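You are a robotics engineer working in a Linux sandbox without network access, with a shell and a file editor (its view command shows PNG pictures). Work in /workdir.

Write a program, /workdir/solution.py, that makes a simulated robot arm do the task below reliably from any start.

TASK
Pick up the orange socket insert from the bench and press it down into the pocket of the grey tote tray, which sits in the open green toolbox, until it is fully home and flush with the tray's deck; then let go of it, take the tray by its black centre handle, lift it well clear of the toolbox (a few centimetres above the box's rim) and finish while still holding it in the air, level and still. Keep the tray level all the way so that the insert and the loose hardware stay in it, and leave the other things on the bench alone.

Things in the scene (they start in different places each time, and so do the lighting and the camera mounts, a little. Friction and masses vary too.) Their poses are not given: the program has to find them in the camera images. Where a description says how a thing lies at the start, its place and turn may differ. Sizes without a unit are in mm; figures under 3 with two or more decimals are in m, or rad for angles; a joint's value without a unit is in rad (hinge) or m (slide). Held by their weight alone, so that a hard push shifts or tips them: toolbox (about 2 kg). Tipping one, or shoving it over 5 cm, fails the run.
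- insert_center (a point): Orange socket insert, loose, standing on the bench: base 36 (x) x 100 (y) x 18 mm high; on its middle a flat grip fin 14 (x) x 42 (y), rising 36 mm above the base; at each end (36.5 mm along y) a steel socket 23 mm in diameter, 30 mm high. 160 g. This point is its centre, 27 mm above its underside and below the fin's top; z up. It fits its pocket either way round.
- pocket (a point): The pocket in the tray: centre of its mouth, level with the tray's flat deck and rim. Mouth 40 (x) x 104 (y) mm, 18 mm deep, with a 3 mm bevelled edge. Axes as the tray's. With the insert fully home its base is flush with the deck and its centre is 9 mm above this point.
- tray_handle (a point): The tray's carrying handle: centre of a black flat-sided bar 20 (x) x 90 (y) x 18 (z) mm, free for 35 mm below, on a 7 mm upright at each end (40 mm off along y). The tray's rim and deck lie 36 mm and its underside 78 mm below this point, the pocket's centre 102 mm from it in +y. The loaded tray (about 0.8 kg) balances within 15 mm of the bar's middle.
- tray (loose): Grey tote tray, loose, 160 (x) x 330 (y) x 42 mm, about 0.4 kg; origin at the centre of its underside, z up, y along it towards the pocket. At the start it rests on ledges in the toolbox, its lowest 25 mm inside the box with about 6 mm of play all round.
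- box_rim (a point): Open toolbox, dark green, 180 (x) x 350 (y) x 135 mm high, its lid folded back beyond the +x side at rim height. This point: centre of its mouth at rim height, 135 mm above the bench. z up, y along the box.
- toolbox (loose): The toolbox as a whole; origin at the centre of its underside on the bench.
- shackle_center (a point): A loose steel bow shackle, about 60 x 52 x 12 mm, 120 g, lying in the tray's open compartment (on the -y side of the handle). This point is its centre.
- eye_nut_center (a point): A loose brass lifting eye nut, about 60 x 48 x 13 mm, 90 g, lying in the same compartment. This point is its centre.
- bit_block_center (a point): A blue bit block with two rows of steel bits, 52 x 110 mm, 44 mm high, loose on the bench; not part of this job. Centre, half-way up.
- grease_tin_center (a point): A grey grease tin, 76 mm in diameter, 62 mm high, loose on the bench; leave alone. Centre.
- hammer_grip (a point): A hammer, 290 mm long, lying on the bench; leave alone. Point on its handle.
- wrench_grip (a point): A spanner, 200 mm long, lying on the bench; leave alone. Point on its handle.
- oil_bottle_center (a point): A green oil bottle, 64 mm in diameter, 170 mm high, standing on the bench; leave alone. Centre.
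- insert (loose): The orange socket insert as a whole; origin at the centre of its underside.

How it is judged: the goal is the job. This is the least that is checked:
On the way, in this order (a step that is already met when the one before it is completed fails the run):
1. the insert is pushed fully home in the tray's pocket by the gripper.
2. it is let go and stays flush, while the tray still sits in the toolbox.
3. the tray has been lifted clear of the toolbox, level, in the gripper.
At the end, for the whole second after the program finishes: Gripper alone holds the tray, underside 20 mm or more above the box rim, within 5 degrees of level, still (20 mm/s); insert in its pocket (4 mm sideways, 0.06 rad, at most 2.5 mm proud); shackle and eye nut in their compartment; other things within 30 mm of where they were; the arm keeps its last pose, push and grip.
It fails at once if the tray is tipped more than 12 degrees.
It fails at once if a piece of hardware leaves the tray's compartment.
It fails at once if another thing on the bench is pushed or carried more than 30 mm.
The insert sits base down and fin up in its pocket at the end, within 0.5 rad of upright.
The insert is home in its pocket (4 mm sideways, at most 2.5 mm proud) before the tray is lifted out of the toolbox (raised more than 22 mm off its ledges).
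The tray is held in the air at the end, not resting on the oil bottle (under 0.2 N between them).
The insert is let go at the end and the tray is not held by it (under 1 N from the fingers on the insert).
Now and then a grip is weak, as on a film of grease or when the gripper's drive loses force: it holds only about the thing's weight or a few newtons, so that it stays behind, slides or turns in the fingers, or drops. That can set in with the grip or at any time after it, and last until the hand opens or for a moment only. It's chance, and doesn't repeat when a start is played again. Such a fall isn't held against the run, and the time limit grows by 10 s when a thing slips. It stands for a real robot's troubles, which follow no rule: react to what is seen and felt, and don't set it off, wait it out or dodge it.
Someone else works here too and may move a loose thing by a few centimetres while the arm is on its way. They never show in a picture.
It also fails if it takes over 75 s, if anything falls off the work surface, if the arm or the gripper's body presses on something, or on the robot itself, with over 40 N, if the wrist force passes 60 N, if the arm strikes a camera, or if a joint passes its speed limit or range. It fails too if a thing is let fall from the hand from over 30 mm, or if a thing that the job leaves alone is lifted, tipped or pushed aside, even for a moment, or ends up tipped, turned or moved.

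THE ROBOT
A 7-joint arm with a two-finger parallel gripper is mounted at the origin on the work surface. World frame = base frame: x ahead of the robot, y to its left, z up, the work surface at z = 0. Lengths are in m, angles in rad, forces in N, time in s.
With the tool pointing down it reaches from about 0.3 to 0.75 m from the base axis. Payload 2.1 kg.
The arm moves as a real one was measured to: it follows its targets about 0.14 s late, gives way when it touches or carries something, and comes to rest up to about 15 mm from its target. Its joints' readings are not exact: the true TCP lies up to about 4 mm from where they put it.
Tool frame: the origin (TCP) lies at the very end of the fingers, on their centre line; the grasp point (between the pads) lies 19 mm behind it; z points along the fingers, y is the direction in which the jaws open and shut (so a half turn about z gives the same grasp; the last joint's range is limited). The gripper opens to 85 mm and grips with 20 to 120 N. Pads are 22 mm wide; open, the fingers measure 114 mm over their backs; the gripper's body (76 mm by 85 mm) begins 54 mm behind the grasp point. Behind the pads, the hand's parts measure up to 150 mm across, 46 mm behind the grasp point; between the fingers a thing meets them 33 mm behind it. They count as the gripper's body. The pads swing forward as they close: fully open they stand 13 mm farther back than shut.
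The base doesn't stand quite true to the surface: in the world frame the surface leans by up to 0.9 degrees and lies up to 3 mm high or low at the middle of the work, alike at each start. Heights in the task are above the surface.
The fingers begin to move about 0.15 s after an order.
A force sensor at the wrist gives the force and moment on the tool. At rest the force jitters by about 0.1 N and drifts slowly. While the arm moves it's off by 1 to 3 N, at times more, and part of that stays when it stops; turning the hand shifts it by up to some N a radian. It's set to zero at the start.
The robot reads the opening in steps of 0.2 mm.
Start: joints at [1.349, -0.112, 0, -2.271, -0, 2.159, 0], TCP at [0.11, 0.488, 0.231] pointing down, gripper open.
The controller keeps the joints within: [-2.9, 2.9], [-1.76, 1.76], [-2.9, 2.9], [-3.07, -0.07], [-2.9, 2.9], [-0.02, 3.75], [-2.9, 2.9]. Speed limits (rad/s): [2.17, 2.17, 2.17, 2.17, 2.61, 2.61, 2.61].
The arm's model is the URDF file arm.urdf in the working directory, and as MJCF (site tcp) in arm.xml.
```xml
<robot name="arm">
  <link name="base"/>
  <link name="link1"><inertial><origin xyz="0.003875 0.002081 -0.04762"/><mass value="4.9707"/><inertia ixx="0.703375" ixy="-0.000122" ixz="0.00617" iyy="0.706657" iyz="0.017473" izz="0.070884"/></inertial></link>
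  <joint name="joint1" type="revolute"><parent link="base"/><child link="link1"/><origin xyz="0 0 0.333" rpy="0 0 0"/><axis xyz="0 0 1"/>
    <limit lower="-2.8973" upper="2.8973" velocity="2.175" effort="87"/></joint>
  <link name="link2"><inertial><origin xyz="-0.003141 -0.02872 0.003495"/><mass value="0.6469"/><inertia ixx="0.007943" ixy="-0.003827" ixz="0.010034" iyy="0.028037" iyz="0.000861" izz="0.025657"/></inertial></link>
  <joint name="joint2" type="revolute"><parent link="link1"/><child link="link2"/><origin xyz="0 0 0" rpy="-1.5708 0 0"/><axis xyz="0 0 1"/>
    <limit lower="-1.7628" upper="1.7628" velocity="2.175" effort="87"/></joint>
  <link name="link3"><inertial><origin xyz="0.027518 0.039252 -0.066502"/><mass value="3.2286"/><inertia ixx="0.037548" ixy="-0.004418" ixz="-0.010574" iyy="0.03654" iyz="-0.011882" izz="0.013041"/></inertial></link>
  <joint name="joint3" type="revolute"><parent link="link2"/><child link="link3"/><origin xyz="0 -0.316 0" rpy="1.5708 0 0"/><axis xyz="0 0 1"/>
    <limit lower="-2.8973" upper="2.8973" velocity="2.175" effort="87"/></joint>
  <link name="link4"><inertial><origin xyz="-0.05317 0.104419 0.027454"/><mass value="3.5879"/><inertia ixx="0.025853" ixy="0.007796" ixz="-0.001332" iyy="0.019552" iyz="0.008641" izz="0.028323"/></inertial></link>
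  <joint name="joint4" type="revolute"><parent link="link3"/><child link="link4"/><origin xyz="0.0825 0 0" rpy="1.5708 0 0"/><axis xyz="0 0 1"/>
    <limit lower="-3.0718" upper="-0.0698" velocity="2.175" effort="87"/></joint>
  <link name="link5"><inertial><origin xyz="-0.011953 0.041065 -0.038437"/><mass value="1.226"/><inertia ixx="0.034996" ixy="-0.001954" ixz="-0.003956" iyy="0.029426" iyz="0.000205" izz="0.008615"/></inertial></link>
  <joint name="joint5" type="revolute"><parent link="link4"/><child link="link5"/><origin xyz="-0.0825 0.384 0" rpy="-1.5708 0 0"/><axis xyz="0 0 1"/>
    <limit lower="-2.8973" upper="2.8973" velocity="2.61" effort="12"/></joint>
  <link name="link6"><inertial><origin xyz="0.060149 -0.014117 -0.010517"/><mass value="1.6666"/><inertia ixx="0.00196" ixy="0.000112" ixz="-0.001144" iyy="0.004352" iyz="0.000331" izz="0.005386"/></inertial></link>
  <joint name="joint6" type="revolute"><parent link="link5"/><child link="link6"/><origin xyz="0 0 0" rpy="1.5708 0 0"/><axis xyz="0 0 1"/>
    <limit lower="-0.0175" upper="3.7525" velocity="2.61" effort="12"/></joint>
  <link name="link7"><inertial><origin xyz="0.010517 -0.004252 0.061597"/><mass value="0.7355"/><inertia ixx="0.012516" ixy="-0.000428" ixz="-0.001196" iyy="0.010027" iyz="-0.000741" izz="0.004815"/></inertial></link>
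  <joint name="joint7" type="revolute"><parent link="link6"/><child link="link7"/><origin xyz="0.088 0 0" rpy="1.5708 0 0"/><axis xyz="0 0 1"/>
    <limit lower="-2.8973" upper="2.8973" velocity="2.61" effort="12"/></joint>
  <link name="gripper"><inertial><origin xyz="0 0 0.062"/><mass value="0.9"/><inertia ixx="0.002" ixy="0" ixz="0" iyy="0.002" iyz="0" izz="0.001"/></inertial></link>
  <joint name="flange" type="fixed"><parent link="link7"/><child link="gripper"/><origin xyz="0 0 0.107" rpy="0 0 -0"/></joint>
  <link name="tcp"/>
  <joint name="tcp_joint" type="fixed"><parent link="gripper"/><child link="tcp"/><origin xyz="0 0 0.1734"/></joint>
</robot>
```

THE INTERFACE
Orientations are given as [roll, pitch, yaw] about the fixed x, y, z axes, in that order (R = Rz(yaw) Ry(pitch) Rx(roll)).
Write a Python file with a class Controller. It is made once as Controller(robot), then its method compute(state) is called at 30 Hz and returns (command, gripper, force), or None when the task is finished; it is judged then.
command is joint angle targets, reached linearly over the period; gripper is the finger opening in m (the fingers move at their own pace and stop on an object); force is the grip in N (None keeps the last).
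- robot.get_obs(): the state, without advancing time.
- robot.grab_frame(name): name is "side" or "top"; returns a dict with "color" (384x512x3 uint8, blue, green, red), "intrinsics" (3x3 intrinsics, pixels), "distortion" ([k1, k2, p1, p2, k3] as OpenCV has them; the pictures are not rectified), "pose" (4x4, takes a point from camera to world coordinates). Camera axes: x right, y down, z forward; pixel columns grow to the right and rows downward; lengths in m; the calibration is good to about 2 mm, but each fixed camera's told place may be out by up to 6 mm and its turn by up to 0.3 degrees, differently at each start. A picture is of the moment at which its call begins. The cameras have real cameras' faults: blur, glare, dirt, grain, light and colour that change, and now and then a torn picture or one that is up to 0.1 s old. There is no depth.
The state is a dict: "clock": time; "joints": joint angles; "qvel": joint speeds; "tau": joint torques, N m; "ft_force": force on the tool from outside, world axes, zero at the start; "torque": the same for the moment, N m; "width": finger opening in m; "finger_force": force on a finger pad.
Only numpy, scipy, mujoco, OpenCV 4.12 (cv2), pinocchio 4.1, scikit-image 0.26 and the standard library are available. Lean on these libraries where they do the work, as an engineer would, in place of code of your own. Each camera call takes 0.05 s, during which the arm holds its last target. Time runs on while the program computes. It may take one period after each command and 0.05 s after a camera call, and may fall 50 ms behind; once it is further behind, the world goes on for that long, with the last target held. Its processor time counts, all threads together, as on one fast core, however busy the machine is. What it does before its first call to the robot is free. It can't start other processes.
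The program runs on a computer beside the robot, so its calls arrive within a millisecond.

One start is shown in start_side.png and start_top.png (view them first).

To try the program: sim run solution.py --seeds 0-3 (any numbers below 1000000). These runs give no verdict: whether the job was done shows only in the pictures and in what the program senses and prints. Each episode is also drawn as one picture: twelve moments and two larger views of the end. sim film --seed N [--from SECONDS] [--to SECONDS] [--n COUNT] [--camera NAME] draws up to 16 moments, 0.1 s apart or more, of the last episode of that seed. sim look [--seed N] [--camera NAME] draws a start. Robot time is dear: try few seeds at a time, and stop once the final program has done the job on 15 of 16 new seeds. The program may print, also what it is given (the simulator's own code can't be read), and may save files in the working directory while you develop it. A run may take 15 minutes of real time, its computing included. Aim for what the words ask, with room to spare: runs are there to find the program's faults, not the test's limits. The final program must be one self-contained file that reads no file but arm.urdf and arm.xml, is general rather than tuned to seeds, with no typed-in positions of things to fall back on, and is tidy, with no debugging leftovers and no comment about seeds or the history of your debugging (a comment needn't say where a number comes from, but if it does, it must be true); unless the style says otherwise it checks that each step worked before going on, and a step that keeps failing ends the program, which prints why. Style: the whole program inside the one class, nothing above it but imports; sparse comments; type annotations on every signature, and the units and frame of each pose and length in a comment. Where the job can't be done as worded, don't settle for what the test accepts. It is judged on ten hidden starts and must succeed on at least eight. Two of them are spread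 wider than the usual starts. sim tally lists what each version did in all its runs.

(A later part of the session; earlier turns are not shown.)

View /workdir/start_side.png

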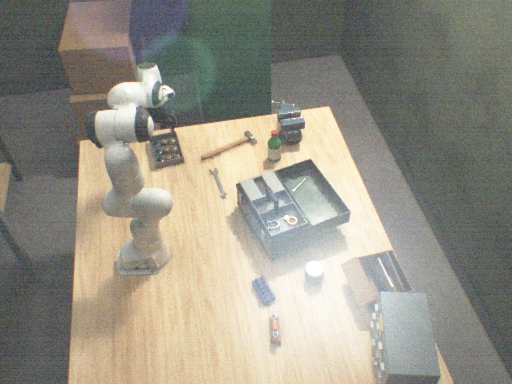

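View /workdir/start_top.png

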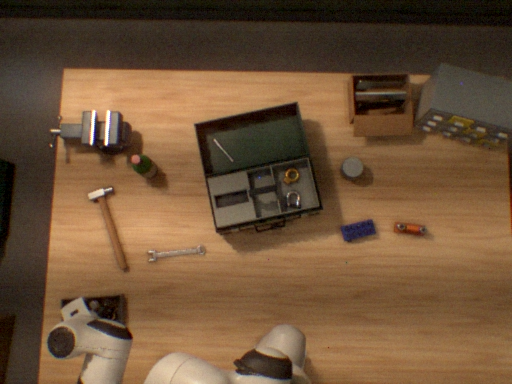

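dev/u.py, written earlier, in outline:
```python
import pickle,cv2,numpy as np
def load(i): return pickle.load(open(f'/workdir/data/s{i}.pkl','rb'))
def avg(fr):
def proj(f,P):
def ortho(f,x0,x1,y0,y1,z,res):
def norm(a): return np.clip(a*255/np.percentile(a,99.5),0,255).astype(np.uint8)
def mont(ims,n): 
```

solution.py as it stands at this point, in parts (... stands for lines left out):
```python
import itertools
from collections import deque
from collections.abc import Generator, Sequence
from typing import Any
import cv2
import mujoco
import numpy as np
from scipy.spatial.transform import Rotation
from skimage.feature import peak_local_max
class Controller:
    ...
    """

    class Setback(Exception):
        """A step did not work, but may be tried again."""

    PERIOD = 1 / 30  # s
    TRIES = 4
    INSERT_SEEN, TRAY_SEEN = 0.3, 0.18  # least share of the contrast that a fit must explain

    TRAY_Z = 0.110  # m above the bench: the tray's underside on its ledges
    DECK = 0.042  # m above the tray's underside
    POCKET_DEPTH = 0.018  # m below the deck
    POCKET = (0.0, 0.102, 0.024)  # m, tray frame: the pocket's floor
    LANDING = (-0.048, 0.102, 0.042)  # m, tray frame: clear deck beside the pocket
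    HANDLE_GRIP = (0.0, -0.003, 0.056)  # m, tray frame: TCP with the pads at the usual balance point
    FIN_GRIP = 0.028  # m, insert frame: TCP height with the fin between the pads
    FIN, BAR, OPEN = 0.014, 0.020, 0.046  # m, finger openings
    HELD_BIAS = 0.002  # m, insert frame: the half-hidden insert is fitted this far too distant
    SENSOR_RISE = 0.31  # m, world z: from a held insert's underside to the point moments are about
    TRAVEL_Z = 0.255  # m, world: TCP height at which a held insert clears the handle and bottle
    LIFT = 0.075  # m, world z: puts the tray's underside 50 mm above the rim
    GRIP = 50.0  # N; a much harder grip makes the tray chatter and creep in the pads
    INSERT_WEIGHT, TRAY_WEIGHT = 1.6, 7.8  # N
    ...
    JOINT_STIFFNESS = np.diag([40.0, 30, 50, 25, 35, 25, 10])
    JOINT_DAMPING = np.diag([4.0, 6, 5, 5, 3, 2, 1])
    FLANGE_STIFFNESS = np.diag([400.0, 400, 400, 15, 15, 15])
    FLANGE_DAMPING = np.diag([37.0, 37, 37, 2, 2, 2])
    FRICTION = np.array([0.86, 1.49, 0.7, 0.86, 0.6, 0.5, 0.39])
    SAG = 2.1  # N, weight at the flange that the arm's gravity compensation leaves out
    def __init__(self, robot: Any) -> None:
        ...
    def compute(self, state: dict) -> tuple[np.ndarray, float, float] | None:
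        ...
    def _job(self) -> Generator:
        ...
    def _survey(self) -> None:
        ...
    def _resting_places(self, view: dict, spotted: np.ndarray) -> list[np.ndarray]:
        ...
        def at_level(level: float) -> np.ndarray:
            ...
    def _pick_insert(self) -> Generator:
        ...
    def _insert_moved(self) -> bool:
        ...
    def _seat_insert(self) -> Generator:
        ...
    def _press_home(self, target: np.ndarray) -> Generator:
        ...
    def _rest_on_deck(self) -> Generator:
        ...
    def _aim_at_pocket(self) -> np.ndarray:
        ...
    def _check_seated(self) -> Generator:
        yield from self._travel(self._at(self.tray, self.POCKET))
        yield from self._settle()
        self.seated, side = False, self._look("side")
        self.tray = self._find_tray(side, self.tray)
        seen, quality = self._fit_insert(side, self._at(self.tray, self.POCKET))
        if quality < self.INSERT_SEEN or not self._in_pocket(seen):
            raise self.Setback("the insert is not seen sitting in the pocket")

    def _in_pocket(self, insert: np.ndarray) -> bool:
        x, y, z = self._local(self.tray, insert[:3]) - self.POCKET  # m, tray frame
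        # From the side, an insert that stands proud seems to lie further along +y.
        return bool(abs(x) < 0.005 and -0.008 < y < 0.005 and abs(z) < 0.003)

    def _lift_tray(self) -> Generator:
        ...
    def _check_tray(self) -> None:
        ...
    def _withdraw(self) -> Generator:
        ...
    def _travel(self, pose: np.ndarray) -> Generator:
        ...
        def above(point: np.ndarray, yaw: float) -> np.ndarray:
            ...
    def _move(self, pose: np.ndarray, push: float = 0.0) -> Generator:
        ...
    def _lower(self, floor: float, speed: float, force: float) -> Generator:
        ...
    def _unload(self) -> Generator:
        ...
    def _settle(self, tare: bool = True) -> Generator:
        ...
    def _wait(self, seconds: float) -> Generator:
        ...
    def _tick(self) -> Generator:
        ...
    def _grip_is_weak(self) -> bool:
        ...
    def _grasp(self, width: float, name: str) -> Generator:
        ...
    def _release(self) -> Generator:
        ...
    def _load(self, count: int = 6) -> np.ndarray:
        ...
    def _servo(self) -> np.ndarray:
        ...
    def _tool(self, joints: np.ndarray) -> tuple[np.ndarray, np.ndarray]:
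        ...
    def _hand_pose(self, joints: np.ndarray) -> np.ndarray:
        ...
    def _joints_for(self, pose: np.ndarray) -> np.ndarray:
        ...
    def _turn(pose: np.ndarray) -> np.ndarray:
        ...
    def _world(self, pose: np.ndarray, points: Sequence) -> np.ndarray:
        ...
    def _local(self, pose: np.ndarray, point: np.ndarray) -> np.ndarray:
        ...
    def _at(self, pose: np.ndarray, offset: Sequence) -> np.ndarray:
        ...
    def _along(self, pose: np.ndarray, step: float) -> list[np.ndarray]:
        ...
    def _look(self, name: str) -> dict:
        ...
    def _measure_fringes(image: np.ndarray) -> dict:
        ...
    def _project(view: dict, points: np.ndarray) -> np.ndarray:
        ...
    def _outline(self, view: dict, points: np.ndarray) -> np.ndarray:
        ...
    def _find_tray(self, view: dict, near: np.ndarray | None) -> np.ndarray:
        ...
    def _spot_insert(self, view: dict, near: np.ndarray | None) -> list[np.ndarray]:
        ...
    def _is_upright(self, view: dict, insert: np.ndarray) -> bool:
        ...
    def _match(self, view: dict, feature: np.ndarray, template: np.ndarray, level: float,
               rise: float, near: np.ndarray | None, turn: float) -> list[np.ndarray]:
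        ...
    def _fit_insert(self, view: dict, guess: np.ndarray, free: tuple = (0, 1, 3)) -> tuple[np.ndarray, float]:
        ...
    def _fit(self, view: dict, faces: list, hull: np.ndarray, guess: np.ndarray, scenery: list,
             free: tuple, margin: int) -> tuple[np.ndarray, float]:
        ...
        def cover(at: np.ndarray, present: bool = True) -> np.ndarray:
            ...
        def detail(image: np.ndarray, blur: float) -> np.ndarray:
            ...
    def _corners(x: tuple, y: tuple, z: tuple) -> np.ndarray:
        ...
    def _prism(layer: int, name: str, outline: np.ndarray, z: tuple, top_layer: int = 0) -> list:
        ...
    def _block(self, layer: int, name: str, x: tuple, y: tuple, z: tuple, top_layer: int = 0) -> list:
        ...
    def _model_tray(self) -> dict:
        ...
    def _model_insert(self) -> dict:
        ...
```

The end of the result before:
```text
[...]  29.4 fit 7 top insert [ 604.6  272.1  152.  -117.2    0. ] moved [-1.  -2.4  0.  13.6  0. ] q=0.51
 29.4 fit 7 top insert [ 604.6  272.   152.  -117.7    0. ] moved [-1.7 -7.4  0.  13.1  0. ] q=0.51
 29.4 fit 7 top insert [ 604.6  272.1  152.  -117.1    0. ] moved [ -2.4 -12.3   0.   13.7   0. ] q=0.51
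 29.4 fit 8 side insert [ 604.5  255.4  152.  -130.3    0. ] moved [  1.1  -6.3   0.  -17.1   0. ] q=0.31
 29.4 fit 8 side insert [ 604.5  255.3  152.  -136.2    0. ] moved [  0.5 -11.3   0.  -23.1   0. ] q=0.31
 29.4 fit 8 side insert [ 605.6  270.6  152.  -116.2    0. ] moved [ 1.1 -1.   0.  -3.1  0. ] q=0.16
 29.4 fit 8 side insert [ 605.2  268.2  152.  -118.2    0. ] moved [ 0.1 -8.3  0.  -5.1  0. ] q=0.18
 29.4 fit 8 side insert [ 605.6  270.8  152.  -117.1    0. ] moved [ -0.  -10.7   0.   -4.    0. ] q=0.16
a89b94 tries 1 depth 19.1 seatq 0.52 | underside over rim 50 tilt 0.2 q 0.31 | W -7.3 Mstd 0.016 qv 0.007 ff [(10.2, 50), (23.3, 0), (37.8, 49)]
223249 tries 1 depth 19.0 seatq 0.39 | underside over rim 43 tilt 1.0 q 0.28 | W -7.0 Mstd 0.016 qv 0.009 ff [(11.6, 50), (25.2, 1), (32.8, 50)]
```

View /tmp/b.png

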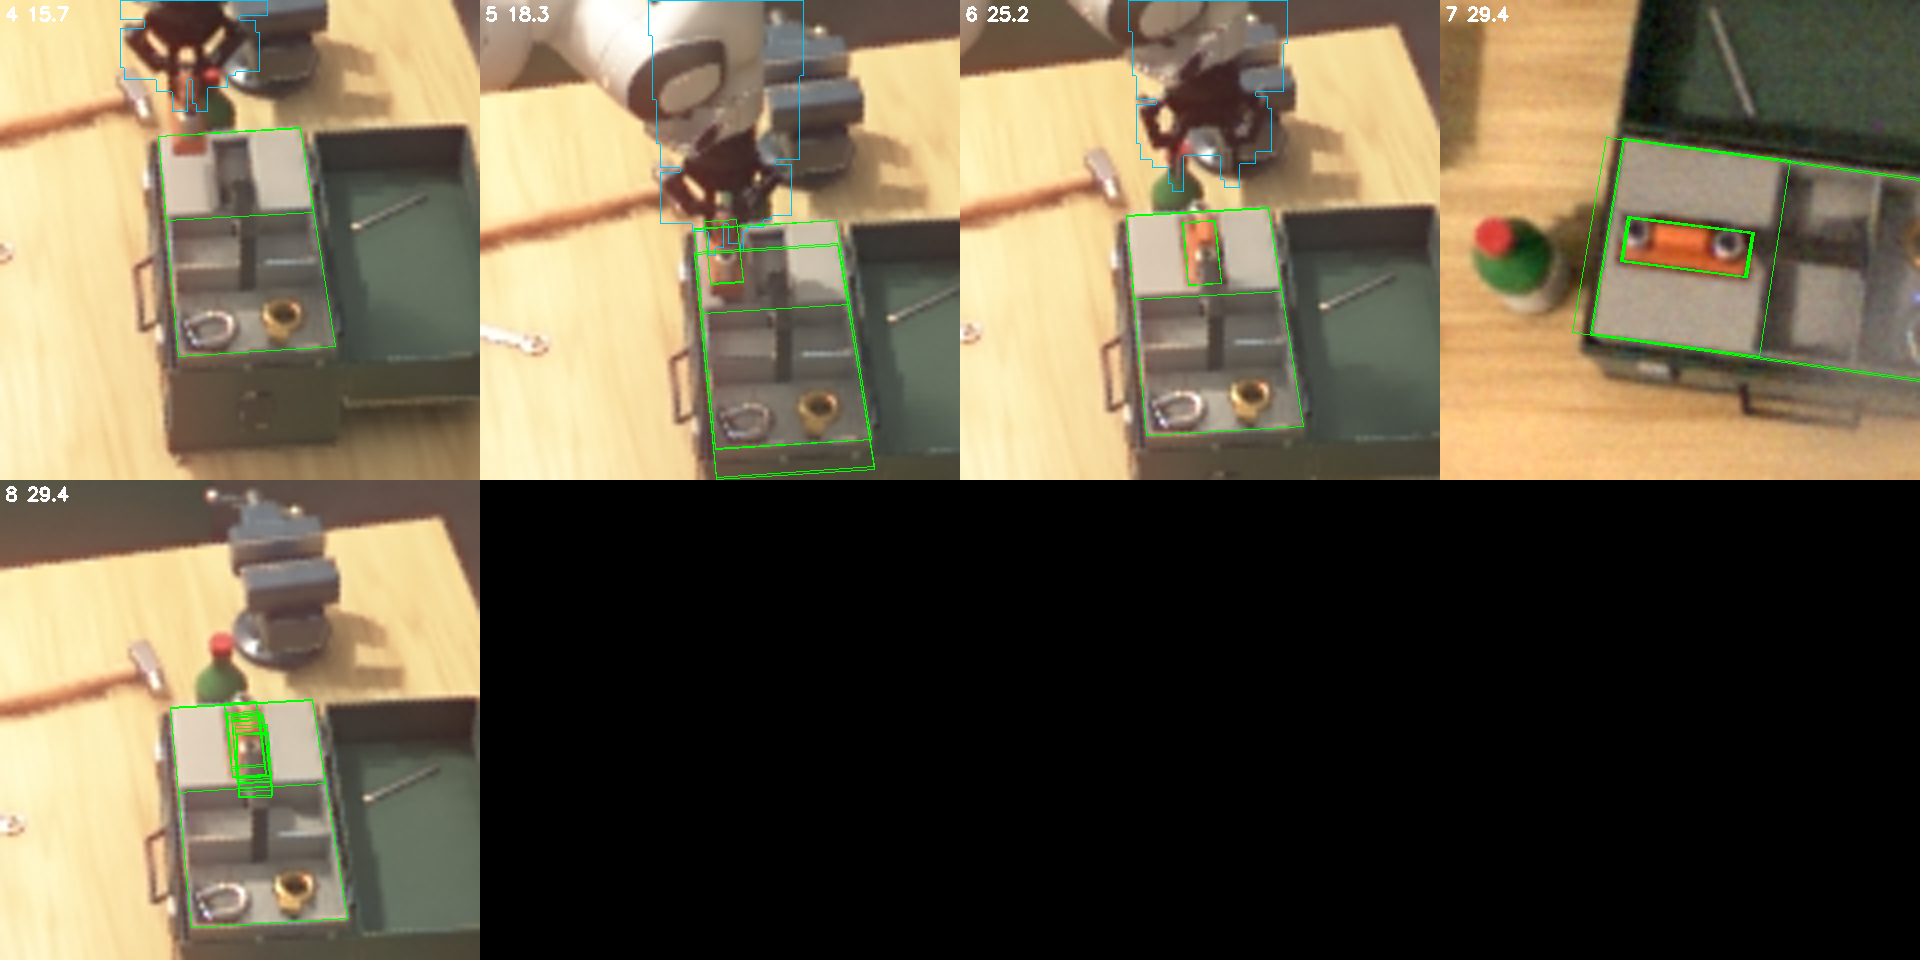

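```bash
cd /workdir/dev && cat neg.py; cat off.py; cat wrap.py; ls ../data/r_* | wc -l
```

```text
from u import *
import sys,os,glob,time
os.chdir('/workdir');sys.path.insert(0,'/workdir')
from solution import Controller
class R:
    def get_obs(s):return load(0)['st']
c=Controller(R())
for f in sorted(glob.glob('data/r_*.pkl')):
  L,looks,fits,ev=pickle.load(open(f,'rb'));o=[]
  def V(i,T): return dict(looks[i],pose=T,color=looks[i]['color'].astype(np.float32))
  def tray(i): return max([f for f in fits if f[0]==i and np.abs(f[1]).max()>.1],key=lambda f:f[4])
  for z in (.152,.134):
    F=[f for f in fits if np.abs(f[1]).max()<.1 and abs(f[3][2]-z)<.001][:3]
    if not F: continue
    i,hull,g,p,q,T=max(F,key=lambda f:f[4]);c.tray=tray(i)[3];t=time.time();p2,q=c._fit_insert(V(i,T),g if z>.14 else c._at(c.tray,c.POCKET));o.append(f'pos{z} {q:.2f} {((p2-p)*1e3)[:2].round(1)} {time.time()-t:.2f}s')
  for i in (0,1):
    t=tray(i);c.tray=t[3];o.append('empty %.2f %.2f'%tuple(c._fit_insert(V(i,t[5]),c._at(c.tray,k))[1] for k in (c.POCKET,c.LANDING)))
  F=[f for f in fits if np.abs(f[1]).max()<.1 and f[0]==1];i,hull,g,p,q,T=max(F,key=lambda f:f[4])
  sp=c._spot_insert(V(2,T),p);o.append(f'spot {((sp-p)*1e3)[:2].round()} {((c._fit_insert(V(2,T),sp)[0]-p)*1e3)[:2].round(1)} {c._fit_insert(V(2,T),sp)[1]:.2f}')
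  o.append('off %.2f %.2f'%tuple(c._fit_insert(V(1,T),p+d)[1] for d in ([.02,0,0,0,0],[0,.03,0,0,0])))
  F=[f for f in fits if np.abs(f[1]).max()>.1 and f[3][2]>.115]
  for i,hull,g,p,q,T in F[:2]:
    M=c.tray_model;o.append('lift %.2f'%c._fit(V(i,T),M['tray'],hull,g,[(M['box'],looks[i]['tray'])],(0,2,3,4),1)[1])
  print(f[7:13],*o,sep=' | ')
from u import *
import sys,os,time
os.chdir('/workdir');sys.path.insert(0,'/workdir/dev');os.system('cat solution.py dev/wrap.py > dev/logged.py')
from logged import Controller
class R:
    def __init__(s,d):s.d=d;s.i=0
    def get_obs(s):return s.d['st']
    def grab_frame(s,n):s.i+=1;return s.d[n][s.i%6]
for i in range(17):
    c=Controller(R(load(i)));t=time.time()
    try:c._survey()
    except c.Setback as e:print(e)
    print(i,c.tray[[0,1,3]],c.insert[:4],None if c.insert_side is None else ((c.insert_side-c.insert)*1e3).round(1),np.round([f[4] for f in c.fits],2),round(time.time()-t,2))


import pickle as _pk, hashlib as _h, sys as _sys
_Base = Controller
class _Rec:
    def __init__(s, r): s.r = r; s.frames = []
    def get_obs(s): return s.r.get_obs()
    def grab_frame(s, n):
        f = s.r.grab_frame(n); s.frames.append(f); return f
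class Controller(_Base):
    def __init__(s, robot):
        s.log = []; s.looks = []; s.fits = []; s.ev = []
        super().__init__(_Rec(robot))
    def say(s, *a):
        s.ev.append(f"{s.state['clock']:5.1f} " + ' '.join(str(x) for x in a))
    def compute(s, st):
        r = super().compute(st)
        s.log.append(dict(st, goal=s.goal.copy(), hand=s.hand.copy(), push=s.push, tare=s.tare.copy(), trim=s.trim.copy(), tilt=s._tool(st['joints'])[1][:2, 2]))
        if r is None or (st['clock'] > 72 and not hasattr(s, 'dumped')):
            s.dumped = 1
            h = _h.md5(s.robot.frames[0]['pose'].tobytes()).hexdigest()[:6]
            _pk.dump((s.log, s.looks, s.fits, s.ev), open(f'data/r_{h}.pkl', 'wb')); print('log', h)
        return r
    def _look(s, n):
        v = super()._look(n)
        s.looks.append(dict(v, color=v['color'].astype(np.float16), pose=v['pose'].copy(), t=s.state['clock'], name=n, hand=s.hand.copy(), tray=s.tray.copy(), width=s.state['width'])); v['i'] = len(s.looks) - 1
        return v
    def _fit(s, view, faces, hull, guess, *a):
        p, q = super()._fit(view, faces, hull, guess, *a)
        s.fits.append((view['i'], hull, guess.copy(), p.copy(), q, view['pose'].copy()))
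        s.say('fit', view['i'], s.looks[view['i']]['name'], 'insert' if np.abs(hull).max() < .1 else 'tray', (p * 1e3).round(1), 'moved', ((p - guess) * 1e3).round(1), f'q={q:.2f}')
        return p, q
    def _lower(s, *a, **k):
        r = yield from super()._lower(*a, **k)
        s.say('lower', np.round(a, 3), r, (s.hand * 1e3).round(1), s._load(2).round(2), 'push', round(s.push, 1)); return r
    def _settle(s, *a, **k):
        yield from super()._settle(*a, **k)
        s.say('settle', (s.hand * 1e3).round(1), 'err', ((s.hand - s.goal) * 1e3).round(1)[:4], np.mean(s.wrenches, 0).round(2), 'load', s._load().round(3), 'w', s.state['width'], round(s.state['finger_force'], 1))
np.set_printoptions(suppress=True, linewidth=200)
25
```

```bash
cd /workdir/dev && cat > seat.py <<'E'
from u import *
import sys,os,glob
os.chdir('/workdir');sys.path.insert(0,'/workdir')
from solution import Controller
class R:
    def get_obs(s):return load(0)['st']
c=Controller(R())
for f in sorted(glob.glob('data/r_*.pkl')):
  L,looks,fits,ev=pickle.load(open(f,'rb'));o=[]
  def V(i,T): return dict(looks[i],pose=T,color=looks[i]['color'].astype(np.float32))
  def tray(i): return max([f for f in fits if f[0]==i and np.abs(f[1]).max()>.1],key=lambda f:f[4])
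  S=sorted({f[0] for f in fits if np.abs(f[1]).max()<.1 and abs(f[3][2]-.134)<.001 and looks[f[0]]['name']=='side' and looks[f[0]]['hand'][0]>.3})
  for lab,i in [('seat',i) for i in S[:1]]+[('EMPTY',1)]:
    try:t=tray(i)
    except ValueError: continue
    c.tray=t[3]
    for free in ((0,1,3),(0,1)):
      p,q=c._fit_insert(V(i,t[5]),c._at(c.tray,c.POCKET),free)
      d=(c._local(c.tray,p[:3])-c.POCKET)*1e3
      o.append(f'{lab}{len(free)} {q:.2f} {d[0]:5.1f} {d[1]:5.1f}')
  print(f[7:13],*o,sep=' | ')
E
python seat.py
```

```text
0732e7 | seat3 0.36   0.4  -0.2 | seat2 0.37   0.3  -0.2 | EMPTY3 0.18  -3.5 -26.1 | EMPTY2 0.08  -4.2  -7.3
223249 | seat3 0.40   5.3  -5.8 | seat2 0.39   5.2  -2.0 | EMPTY3 0.09   0.4 -12.0 | EMPTY2 0.08   0.2 -12.1
245311 | seat3 0.38   0.1  -0.2 | seat2 0.38   0.5  -2.7 | EMPTY3 0.00   2.0 -12.2 | EMPTY2 -0.01   1.6 -12.4
2d3edb | seat3 0.37  -0.7  -1.7 | seat2 0.36  -0.7  -1.6 | EMPTY3 0.25   0.4  -9.5 | EMPTY2 0.21   0.6  -9.3
438618 | seat3 0.40  -0.0  -2.5 | seat2 0.39   0.2  -2.7 | EMPTY3 -0.00   2.1 -12.1 | EMPTY2 -0.01   1.7 -11.4
53a06f | seat3 0.35  -2.6  -0.4 | seat2 0.33  -0.9   0.3 | EMPTY3 0.05  -1.6 -10.0 | EMPTY2 0.04   1.0 -10.2
63cd7c | seat3 0.42   0.5  -1.0 | seat2 0.42   0.4  -0.3 | EMPTY3 0.06   0.0 -12.7 | EMPTY2 0.04  -1.4 -11.5
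6b1fc3 | seat3 0.35   1.1  -4.0 | seat2 0.35   1.0  -3.2 | EMPTY3 0.05   1.9  -1.5 | EMPTY2 0.05   1.8  -2.5
6e7858 | seat3 0.52   0.3   0.3 | seat2 0.51   0.4   0.7 | EMPTY3 0.06  -2.0  -9.7 | EMPTY2 0.06  -1.9 -10.1
75f1c5 | seat3 0.36  -0.2  -1.7 | seat2 0.36  -0.3  -2.3 | EMPTY3 0.05   1.1 -10.5 | EMPTY2 0.05   1.8  -9.2
7bd430 | seat3 0.33   0.5  -3.2 | seat2 0.33  -0.1  -4.1 | EMPTY3 0.08   1.0 -19.4 | EMPTY2 0.08   0.5 -18.8
7be4e4 | seat3 0.44  -0.3  -1.1 | seat2 0.45  -0.3  -1.0 | EMPTY3 0.11   0.2 -14.2 | EMPTY2 0.10  -1.3 -13.9
851617 | seat3 0.48  -1.1  -0.0 | seat2 0.48  -1.0  -0.1 | EMPTY3 0.16  -0.9 -25.2 | EMPTY2 0.16  -0.6 -24.2
90d7d4 | EMPTY3 0.17   0.7 -13.1 | EMPTY2 0.15   1.2 -12.0
9faf55 | seat3 0.41   0.7  -0.6 | seat2 0.41   0.5   0.2 | EMPTY3 0.10  -2.0 -14.5 | EMPTY2 0.09  -1.8 -14.5
a4cf44 | seat3 0.31   0.2   0.8 | seat2 0.30   0.1   0.5 | EMPTY3 0.09  -1.3 -12.7 | EMPTY2 0.09  -1.2 -12.8
a89b94 | seat3 0.30  -0.9  -3.7 | seat2 0.29  -0.8  -3.5 | EMPTY3 0.03   1.1 -10.6 | EMPTY2 0.02  -1.4 -10.9
bbf382 | seat3 0.43   2.0  -3.5 | seat2 0.43   2.0  -3.0 | EMPTY3 0.09  -0.3 -10.3 | EMPTY2 0.08   2.5 -12.7
cda8c1 | seat3 0.52  -1.0  -2.3 | seat2 0.52  -0.9  -2.7 | EMPTY3 -0.08  -1.3  -9.8 | EMPTY2 -0.09  -1.3  -9.7
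ce686e | seat3 0.43  -0.1  -0.6 | seat2 0.43  -0.3  -0.3 | EMPTY3 0.12   0.1 -11.9 | EMPTY2 0.11   0.3 -10.8
dc6b40 | seat3 0.38  -0.7  -3.8 | seat2 0.31   0.0  -3.0 | EMPTY3 0.10  -0.2 -11.5 | EMPTY2 0.09  -0.4 -11.1
e4de22 | seat3 0.43   2.5  -1.9 | seat2 0.43   2.3  -2.5 | EMPTY3 0.19  -4.4 -10.5 | EMPTY2 0.17  -0.5 -10.0
f7c233 | seat3 0.36   0.7  -0.1 | seat2 0.36   0.6  -0.7 | EMPTY3 0.12   1.2 -15.4 | EMPTY2 0.11   1.3 -12.6
f85e3f | seat3 0.49   0.6  -1.2 | seat2 0.49   0.7  -2.0 | EMPTY3 0.18  -1.6 -13.2 | EMPTY2 0.15  -2.6 -12.4
fc391f | seat3 0.33  -2.1  -6.2 | seat2 0.32  -1.5  -3.5 | EMPTY3 0.14  -0.2 -13.7 | EMPTY2 0.11  -0.2 -13.0
```

```bash
cd /workdir/dev && cat > marg.py <<'E'
from u import *
import glob
for f in sorted(glob.glob('/workdir/data/r_*.pkl')):
  L,looks,fits,ev=pickle.load(open(f,'rb'))
  ins=[x for x in fits if np.abs(x[1]).max()<.1]
  def best(F):
    d={}
    for x in F:d[x[0]]=max(d.get(x[0],-9),x[4])
    return [round(v,2) for v in d.values()]
  held=best([x for x in ins if abs(x[3][2]-.152)<.001 and looks[x[0]]['width']<.02])
  bench=best([x for x in ins if x[3][2]<.01])
  tr=best([x for x in fits if np.abs(x[1]).max()>.1 and x[3][2]==.11 and x[1][0][1]<0])
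  lift=[(round(x[4],2),round((x[2][2]-x[3][2])*1e3,1),round(x[3][4],3)) for x in fits if np.abs(x[1]).max()>.1 and x[2][2]>.115]
  print(f[-10:-4],'bench',bench,'held',held,'traymin',min(tr) if tr else None,'lift',str(lift).replace('np.float64',''))
E
python marg.py
```

```text
0732e7 bench [0.69, 0.66, 0.67, 0.66] held [0.59] traymin 0.28 lift [(0.35, (0.8), (0.029)), (0.32, (0.5), (0.033)), (0.32, (0.6), (0.032))]
223249 bench [0.55, 0.6, 0.64, 0.63] held [0.66] traymin 0.34 lift [(0.28, (0.6), (0.013)), (0.28, (8.1), (0.012)), (0.28, (7.4), (0.018))]
245311 bench [0.62, 0.56, 0.56] held [0.57] traymin 0.38 lift [(0.3, (0.5), (-0.004)), (0.32, (0.6), (-0.009)), (0.32, (0.7), (-0.01))]
2d3edb bench [0.66, 0.63, 0.61, 0.61] held [0.65] traymin 0.32 lift [(0.33, (0.9), (-0.006)), (0.32, (0.3), (-0.003)), (0.31, (0.4), (-0.003))]
438618 bench [0.67, 0.65, 0.65] held [0.5] traymin 0.32 lift [(0.27, (2.4), (0.004)), (0.24, (0.4), (0.018)), (0.22, (0.6), (0.017))]
53a06f bench [0.66, 0.61, 0.64] held [0.63] traymin 0.26 lift [(0.3, (-0.8), (0.004)), (0.29, (-0.0), (-0.003)), (0.31, (-0.0), (-0.005))]
63cd7c bench [0.6, 0.64, 0.65, 0.64] held [0.64] traymin 0.37 lift [(0.35, (0.5), (0.008)), (0.36, (0.0), (0.011)), (0.36, (-0.2), (0.01))]
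6b1fc3 bench [0.64, 0.63, 0.6, 0.61] held [0.67] traymin 0.3 lift [(0.33, (1.0), (0.024)), (0.37, (0.9), (0.019)), (0.37, (1.2), (0.019))]
6e7858 bench [0.68, 0.7, 0.63, 0.64] held [0.58] traymin 0.39 lift [(0.32, (1.9), (0.001)), (0.26, (1.1), (0.002)), (0.26, (1.1), (0.001))]
75f1c5 bench [0.63, 0.69, 0.65, 0.66] held [0.58] traymin 0.28 lift [(0.35, (1.2), (0.009)), (0.35, (1.8), (0.005)), (0.35, (1.7), (0.004))]
7bd430 bench [0.65, 0.71, 0.73] held [0.62] traymin 0.34 lift [(0.34, (1.5), (0.005)), (0.22, (4.4), (-0.004)), (0.22, (4.5), (-0.004)), (0.22, (10.6), (-0.009))]
7be4e4 bench [0.62, 0.69, 0.7] held [0.64] traymin 0.35 lift [(0.3, (1.2), (0.015)), (0.32, (0.9), (0.02)), (0.31, (0.4), (0.02))]
851617 bench [0.62, 0.58, 0.61, 0.6] held [0.5, 0.48] traymin 0.32 lift [(0.31, (1.0), (0.012)), (0.31, (0.2), (0.019)), (0.31, (0.1), (0.017))]
90d7d4 bench [0.54, 0.63, 0.63] held [] traymin 0.32 lift []
9faf55 bench [0.65, 0.73, 0.65, 0.7] held [0.6] traymin 0.38 lift [(0.31, (3.6), (-0.008)), (0.29, (3.2), (-0.004)), (0.29, (2.9), (-0.004))]
a4cf44 bench [0.65, 0.49, 0.5] held [0.47] traymin 0.26 lift [(0.29, (1.3), (-0.005)), (0.26, (0.3), (-0.004)), (0.24, (0.9), (-0.009))]
a89b94 bench [0.56, 0.66, 0.66, 0.66] held [0.54] traymin 0.29 lift [(0.32, (-0.4), (0.01)), (0.31, (0.0), (0.002)), (0.31, (0.0), (0.003))]
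bbf382 bench [0.64, 0.61, 0.53, 0.52] held [0.59] traymin 0.28 lift [(0.32, (3.8), (-0.01)), (0.32, (3.7), (-0.012)), (0.32, (3.7), (-0.012))]
cda8c1 bench [0.69, 0.7, 0.66] held [0.69] traymin 0.3 lift [(0.37, (0.5), (0.001)), (0.38, (-0.3), (-0.003)), (0.37, (-0.3), (-0.002))]
ce686e bench [0.59, 0.56, 0.48, 0.49] held [0.6] traymin 0.32 lift [(0.35, (1.9), (-0.012)), (0.34, (2.3), (-0.014)), (0.27, (0.2), (0.007)), (0.27, (0.0), (0.004))]
dc6b40 bench [0.66, 0.61, 0.63] held [0.53] traymin 0.31 lift [(0.31, (2.6), (-0.009)), (0.28, (2.8), (-0.009)), (0.27, (3.0), (-0.01))]
e4de22 bench [0.66, 0.6, 0.59] held [0.51] traymin 0.28 lift [(0.31, (1.3), (-0.007)), (0.28, (1.3), (-0.009)), (0.28, (1.5), (-0.012))]
f7c233 bench [0.67, 0.66, 0.65] held [0.56] traymin 0.41 lift [(0.33, (4.3), (-0.016)), (0.25, (8.2), (-0.013)), (0.25, (4.3), (-0.013))]
f85e3f bench [0.66, 0.64, 0.68] held [0.5] traymin 0.26 lift [(0.26, (1.8), (0.008)), (0.25, (1.2), (0.004)), (0.25, (1.1), (0.003))]
fc391f bench [0.6, 0.61, 0.59] held [0.59] traymin 0.39 lift [(0.38, (1.1), (0.011)), (0.42, (1.0), (0.01)), (0.42, (0.9), (0.009))]
```

```bash
cd /workdir && python - <<'E'
s=open('solution.py').read()
def rep(a,b):
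    global s
    assert s.count(a)==1,a
    s=s.replace(a,b)
rep("""    INSERT_SEEN, TRAY_SEEN = 0.3, 0.18  # least share""","""    INSERT_SEEN, SUNK_SEEN, TRAY_SEEN = 0.3, 0.23, 0.18  # least share""")
rep("""self._fit_insert(side, self._at(self.tray, self.POCKET))
        if quality < self.INSERT_SEEN or""","""self._fit_insert(side, self._at(self.tray, self.POCKET), (0, 1))
        if quality < self.SUNK_SEEN or""")
rep("abs(x) < 0.005 and -0.008","abs(x) < 0.008 and -0.008")
open('solution.py','w').write(s)
E
python -m py_compile solution.py && awk 'length>120' solution.py; md5sum solution.py; sim run solution.py --seeds 500-507
```

```text
42c79a9a94b055b81776e86e024e12fd  solution.py
seed 500: ran (37.37 s, 3.32 s of it while the program computed)
  peaks (forces smoothed over 0.04 s; joint_speed as a share of its limit): {'wrist_N': 24.5, 'joint_speed': 0.61}; upsets: ['insert was moved 22 mm at 5.6 s']
  printed:
    Done: the insert is home and the tray is held level above the toolbox.
seed 501: ran (35.61 s, 3.91 s of it while the program computed)
  peaks (forces smoothed over 0.04 s; joint_speed as a share of its limit): {'wrist_N': 23.37, 'joint_speed': 0.65}
  printed:
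    Done: the insert is home and the tray is held level above the toolbox.
seed 502: ran (39.18 s, 3.23 s of it while the program computed)
  peaks (forces smoothed over 0.04 s; joint_speed as a share of its limit): {'wrist_N': 20.16, 'joint_speed': 0.5}; upsets: ['insert was moved 20 mm at 5.0 s']
  printed:
    Done: the insert is home and the tray is held level above the toolbox.
seed 503: ran (34.12 s, 2.78 s of it while the program computed)
  peaks (forces smoothed over 0.04 s; joint_speed as a share of its limit): {'wrist_N': 19.77, 'joint_speed': 0.64}
  printed:
    Done: the insert is home and the tray is held level above the toolbox.
seed 504: ran (34.85 s, 2.72 s of it while the program computed)
  peaks (forces smoothed over 0.04 s; joint_speed as a share of its limit): {'wrist_N': 20.01, 'joint_speed': 0.59}
  printed:
    Done: the insert is home and the tray is held level above the toolbox.
seed 505: ran (37.56 s, 3.39 s of it while the program computed)
  peaks (forces smoothed over 0.04 s; joint_speed as a share of its limit): {'wrist_N': 20.46, 'joint_speed': 0.5}
  printed:
    Done: the insert is home and the tray is held level above the toolbox.
seed 506: ran (36.47 s, 3.68 s of it while the program computed)
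  peaks (forces smoothed over 0.04 s; joint_speed as a share of its limit): {'wrist_N': 21.69, 'joint_speed': 0.65}; upsets: ['insert was moved 34 mm at 5.0 s']
  printed:
    Done: the insert is home and the tray is held level above the toolbox.
seed 507: ran (35.35 s, 2.72 s of it while the program computed)
  peaks (forces smoothed over 0.04 s; joint_speed as a share of its limit): {'wrist_N': 20.28, 'joint_speed': 0.63}
  printed:
    Done: the insert is home and the tray is held level above the toolbox.
seed 500 drawn, picture: /workdir/pics/film_89_500.png
seed 501 drawn, picture: /workdir/pics/film_89_501.png
seed 502 drawn, picture: /workdir/pics/film_89_502.png
seed 503 drawn, picture: /workdir/pics/film_89_503.png
seed 504 drawn, picture: /workdir/pics/film_89_504.png
seed 505 drawn, picture: /workdir/pics/film_89_505.png
seed 506 drawn, picture: /workdir/pics/film_89_506.png
seed 507 drawn, picture: /workdir/pics/film_89_507.png
8 run
```

```bash
cd /workdir && sim run solution.py --seeds 508-515; python - <<'E'
import cv2,glob,numpy as np
for name,seeds in (('a',range(500,508)),('b',range(508,516))):
    T=[]
    for s in seeds:
        im=cv2.imread(sorted(glob.glob(f'pics/film_*_{s}.png'))[-1])
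        a=cv2.resize(im[0:225,0:300][45:210,90:240],(300,330),interpolation=cv2.INTER_CUBIC)
        b=im[675:,600:][90:420,180:480]
        c=im[675:,:600][50:380,110:410]
        t=np.hstack([a,b,c]).copy();cv2.putText(t,str(s),(5,20),0,.7,(0,255,255),2);T.append(t)
    cv2.imwrite(f'/tmp/{name}.png',np.vstack([np.hstack(T[i:i+2]) for i in range(0,8,2)]))
E
```

View /tmp/a.png

View /tmp/b.png

```text
seed 508: ran (37.61 s, 3.86 s of it while the program computed)
  peaks (forces smoothed over 0.04 s; joint_speed as a share of its limit): {'wrist_N': 20.47, 'joint_speed': 0.65}; upsets: ['insert was moved 34 mm at 5.2 s']
  printed:
    Done: the insert is home and the tray is held level above the toolbox.
seed 509: ran (35.4 s, 3.3 s of it while the program computed)
  peaks (forces smoothed over 0.04 s; joint_speed as a share of its limit): {'wrist_N': 20.56, 'joint_speed': 0.64}
  printed:
    Done: the insert is home and the tray is held level above the toolbox.
seed 510: ran (57.31 s, 5.03 s of it while the program computed)
  peaks (forces smoothed over 0.04 s; joint_speed as a share of its limit): {'wrist_N': 20.87, 'joint_speed': 0.56}
  printed:
    Trying again at 11.6 s: the fingers have no firm hold of the insert.
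    Done: the insert is home and the tray is held level above the toolbox.
seed 511: ran (36.58 s, 3.68 s of it while the program computed)
  peaks (forces smoothed over 0.04 s; joint_speed as a share of its limit): {'wrist_N': 21.7, 'joint_speed': 0.56}
  printed:
    Done: the insert is home and the tray is held level above the toolbox.
seed 512: ran (33.51 s, 3.04 s of it while the program computed)
  peaks (forces smoothed over 0.04 s; joint_speed as a share of its limit): {'wrist_N': 21.26, 'joint_speed': 0.64}
  printed:
    Done: the insert is home and the tray is held level above the toolbox.
seed 513: ran (37.44 s, 4.09 s of it while the program computed)
  peaks (forces smoothed over 0.04 s; joint_speed as a share of its limit): {'wrist_N': 22.09, 'joint_speed': 0.64}; upsets: ['insert was moved 31 mm at 5.2 s']
  printed:
    Done: the insert is home and the tray is held level above the toolbox.
seed 514: ran (36.02 s, 2.88 s of it while the program computed)
  peaks (forces smoothed over 0.04 s; joint_speed as a share of its limit): {'wrist_N': 19.46, 'joint_speed': 0.56}
  printed:
    Done: the insert is home and the tray is held level above the toolbox.
seed 515: ran (33.6 s, 3.07 s of it while the program computed)
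  peaks (forces smoothed over 0.04 s; joint_speed as a share of its limit): {'wrist_N': 19.73, 'joint_speed': 0.6}
  printed:
    Done: the insert is home and the tray is held level above the toolbox.
seed 508 drawn, picture: /workdir/pics/film_97_508.png
seed 509 drawn, picture: /workdir/pics/film_97_509.png
seed 510 drawn, picture: /workdir/pics/film_97_510.png
seed 511 drawn, picture: /workdir/pics/film_97_511.png
seed 512 drawn, picture: /workdir/pics/film_97_512.png
seed 513 drawn, picture: /workdir/pics/film_97_513.png
seed 514 drawn, picture: /workdir/pics/film_97_514.png
seed 515 drawn, picture: /workdir/pics/film_97_515.png
8 run
```

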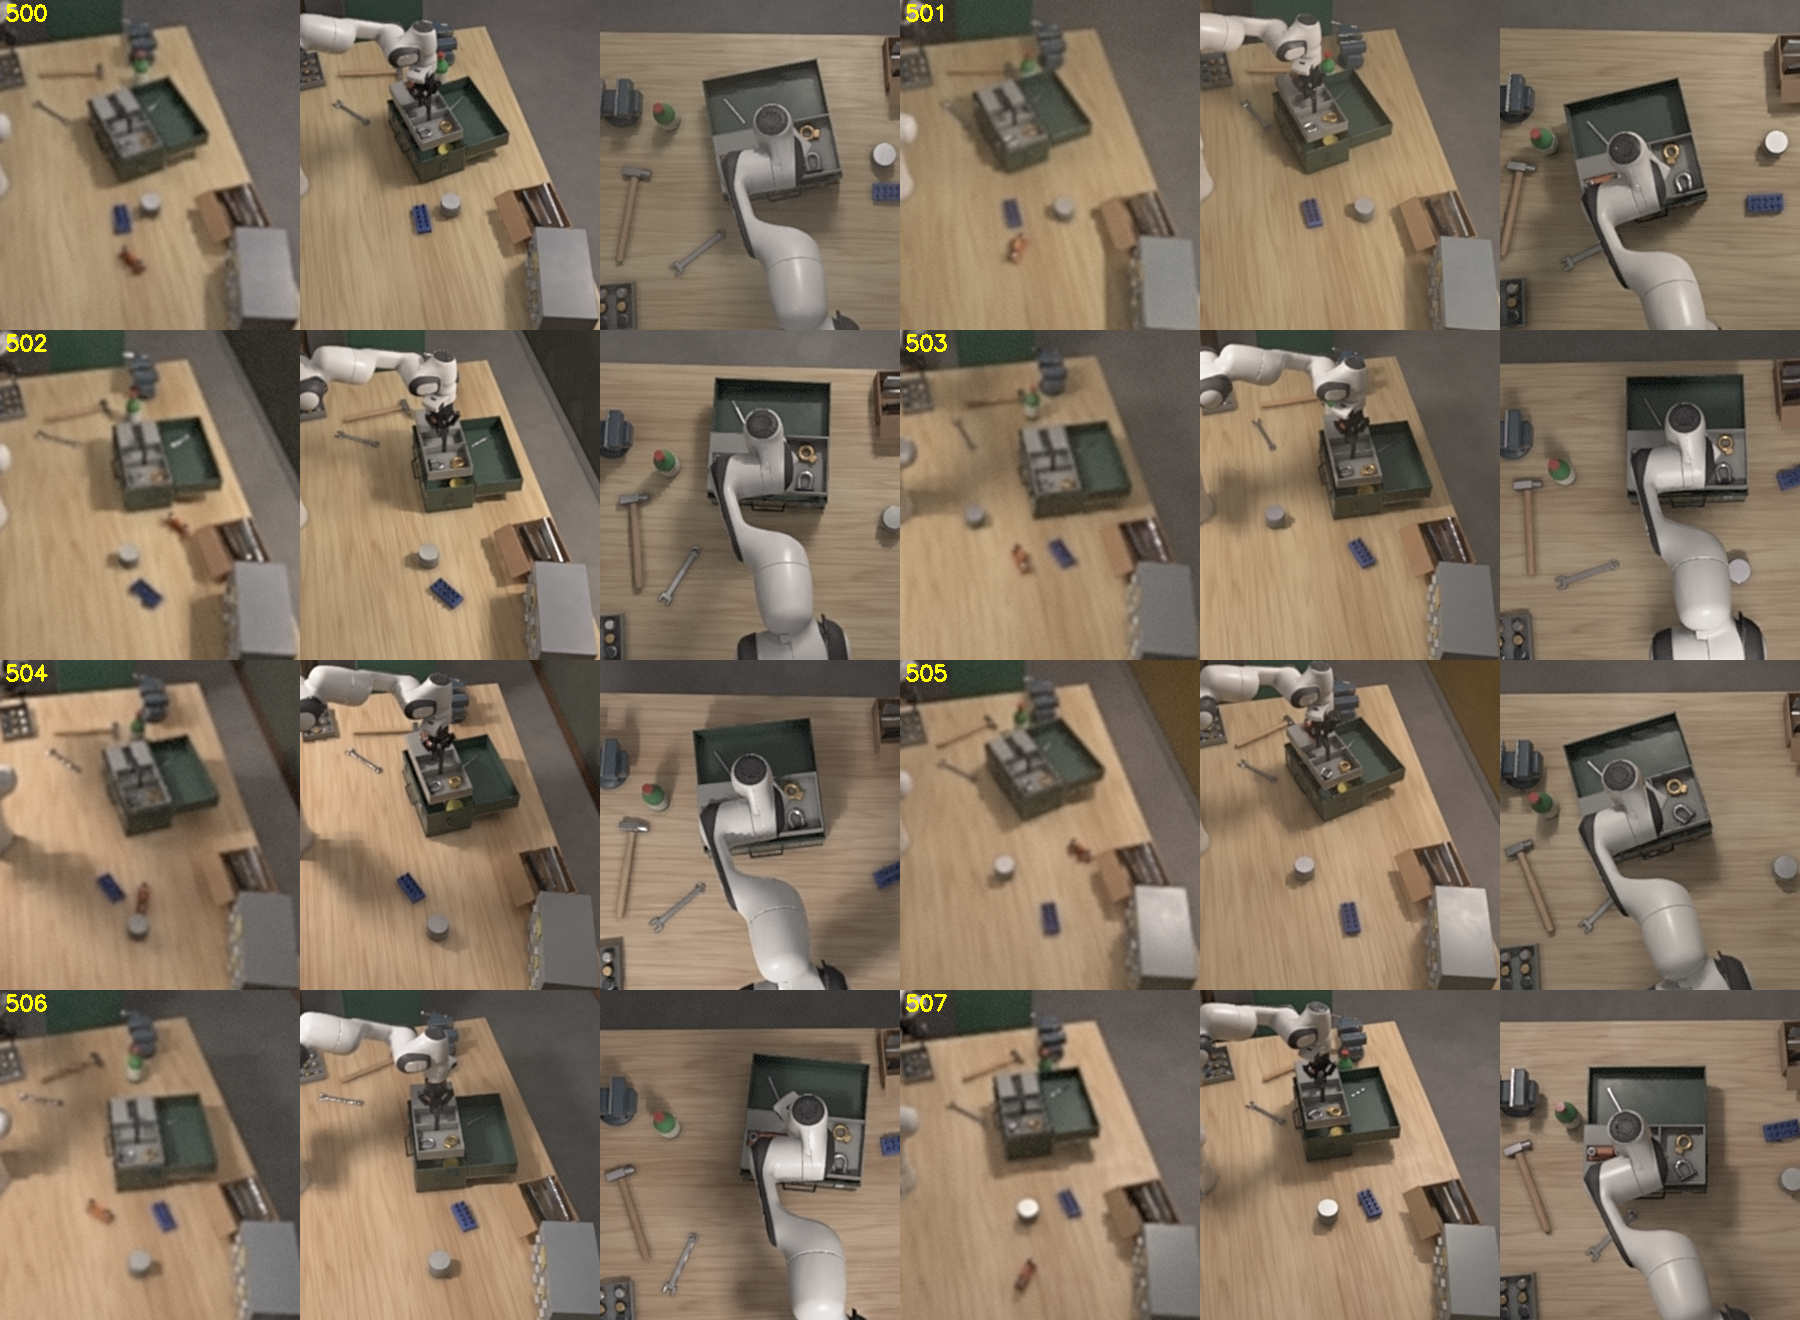

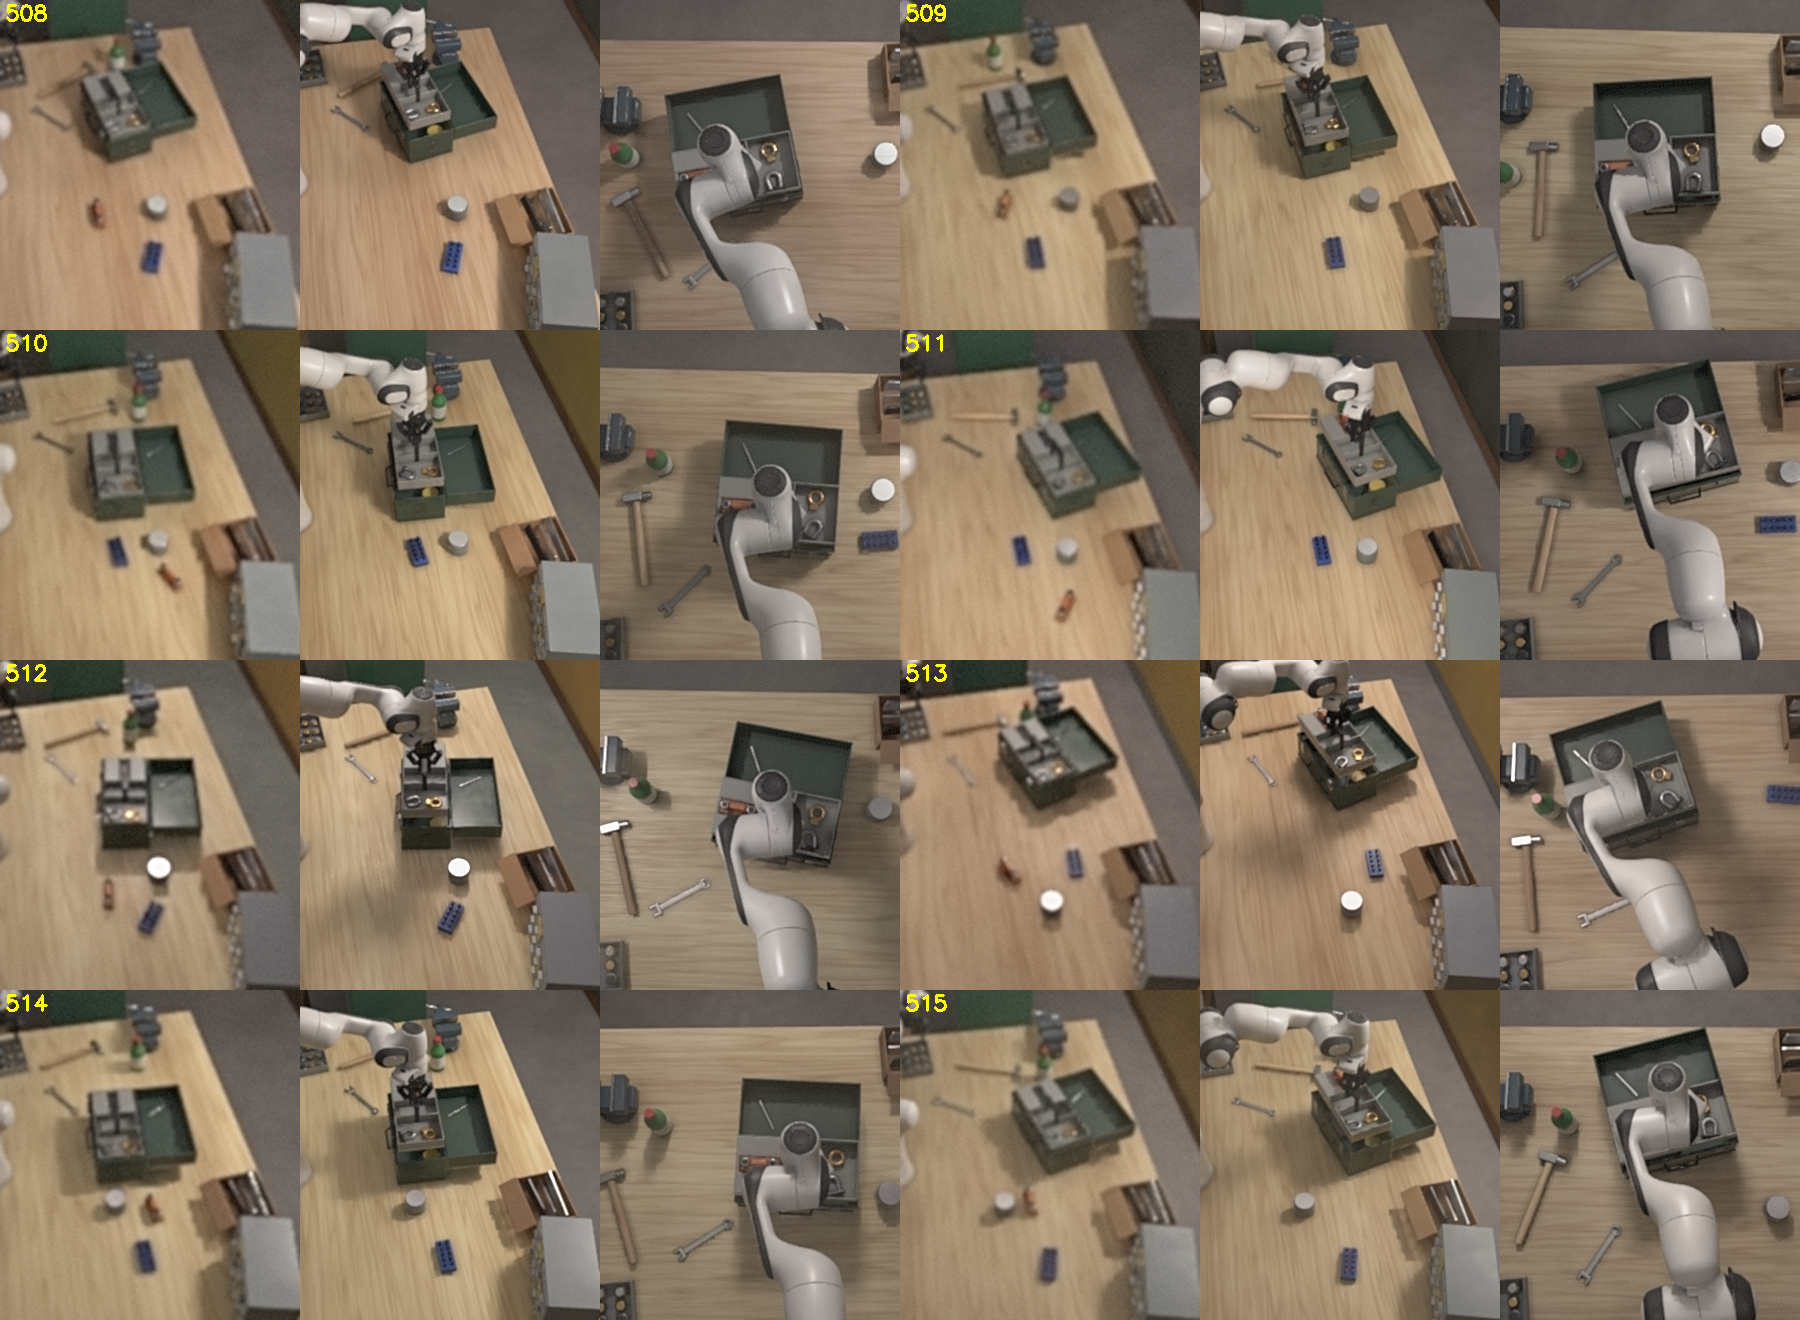

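```bash
cd /workdir && md5sum solution.py; sim tally | tail -60; grep -n -i -E "seed|debug|todo|open\(" solution.py
```

```text
42c79a9a94b055b81776e86e024e12fd  solution.py
versions 1-7: 33 runs
version 8, dev/injected.py: 1 runs, on seeds 11; peak wrist force 7 N, highest fall 47 mm, largest shift of a thing to be left alone 0 mm
version 9, dev/injected.py: 1 runs, on seeds 12; peak wrist force 23 N, highest fall 47 mm, largest shift of a thing to be left alone 0 mm
version 10, dev/injected.py: 1 runs, on seeds 13; peak wrist force 22 N, highest fall 0 mm, largest shift of a thing to be left alone 0 mm
version 11, dev/injected.py: 1 runs, on seeds 14; peak wrist force 20 N, highest fall 10 mm, largest shift of a thing to be left alone 0 mm
version 12, dev/buzzed.py: 1 runs, on seeds 12; peak wrist force 22 N, highest fall 0 mm, largest shift of a thing to be left alone 0 mm
version 13, dev/logged.py: 6 runs, on seeds 100-103,212,215; peak wrist force 22 N, highest fall 0 mm, largest shift of a thing to be left alone 0 mm
version 14, dev/injected.py: 1 runs, on seeds 104; peak wrist force 20 N, highest fall 6 mm, largest shift of a thing to be left alone 0 mm
version 15, solution.py: 16 runs, on seeds 200-215; peak wrist force 26 N, highest fall 0 mm, largest shift of a thing to be left alone 0 mm
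version 16, solution.py: 8 runs, on seeds 300-307; peak wrist force 21 N, highest fall 0 mm, largest shift of a thing to be left alone 0 mm
version 17, dev/logged.py: 4 runs, on seeds 300,306,402-403; peak wrist force 21 N, highest fall 2 mm, largest shift of a thing to be left alone 0 mm
version 18, solution.py: 8 runs, on seeds 400-407; peak wrist force 22 N, highest fall 0 mm, largest shift of a thing to be left alone 0 mm
version 19, solution.py as it stands: 16 runs, on seeds 500-515; peak wrist force 24 N, highest fall 0 mm, largest shift of a thing to be left alone 0 mm
```

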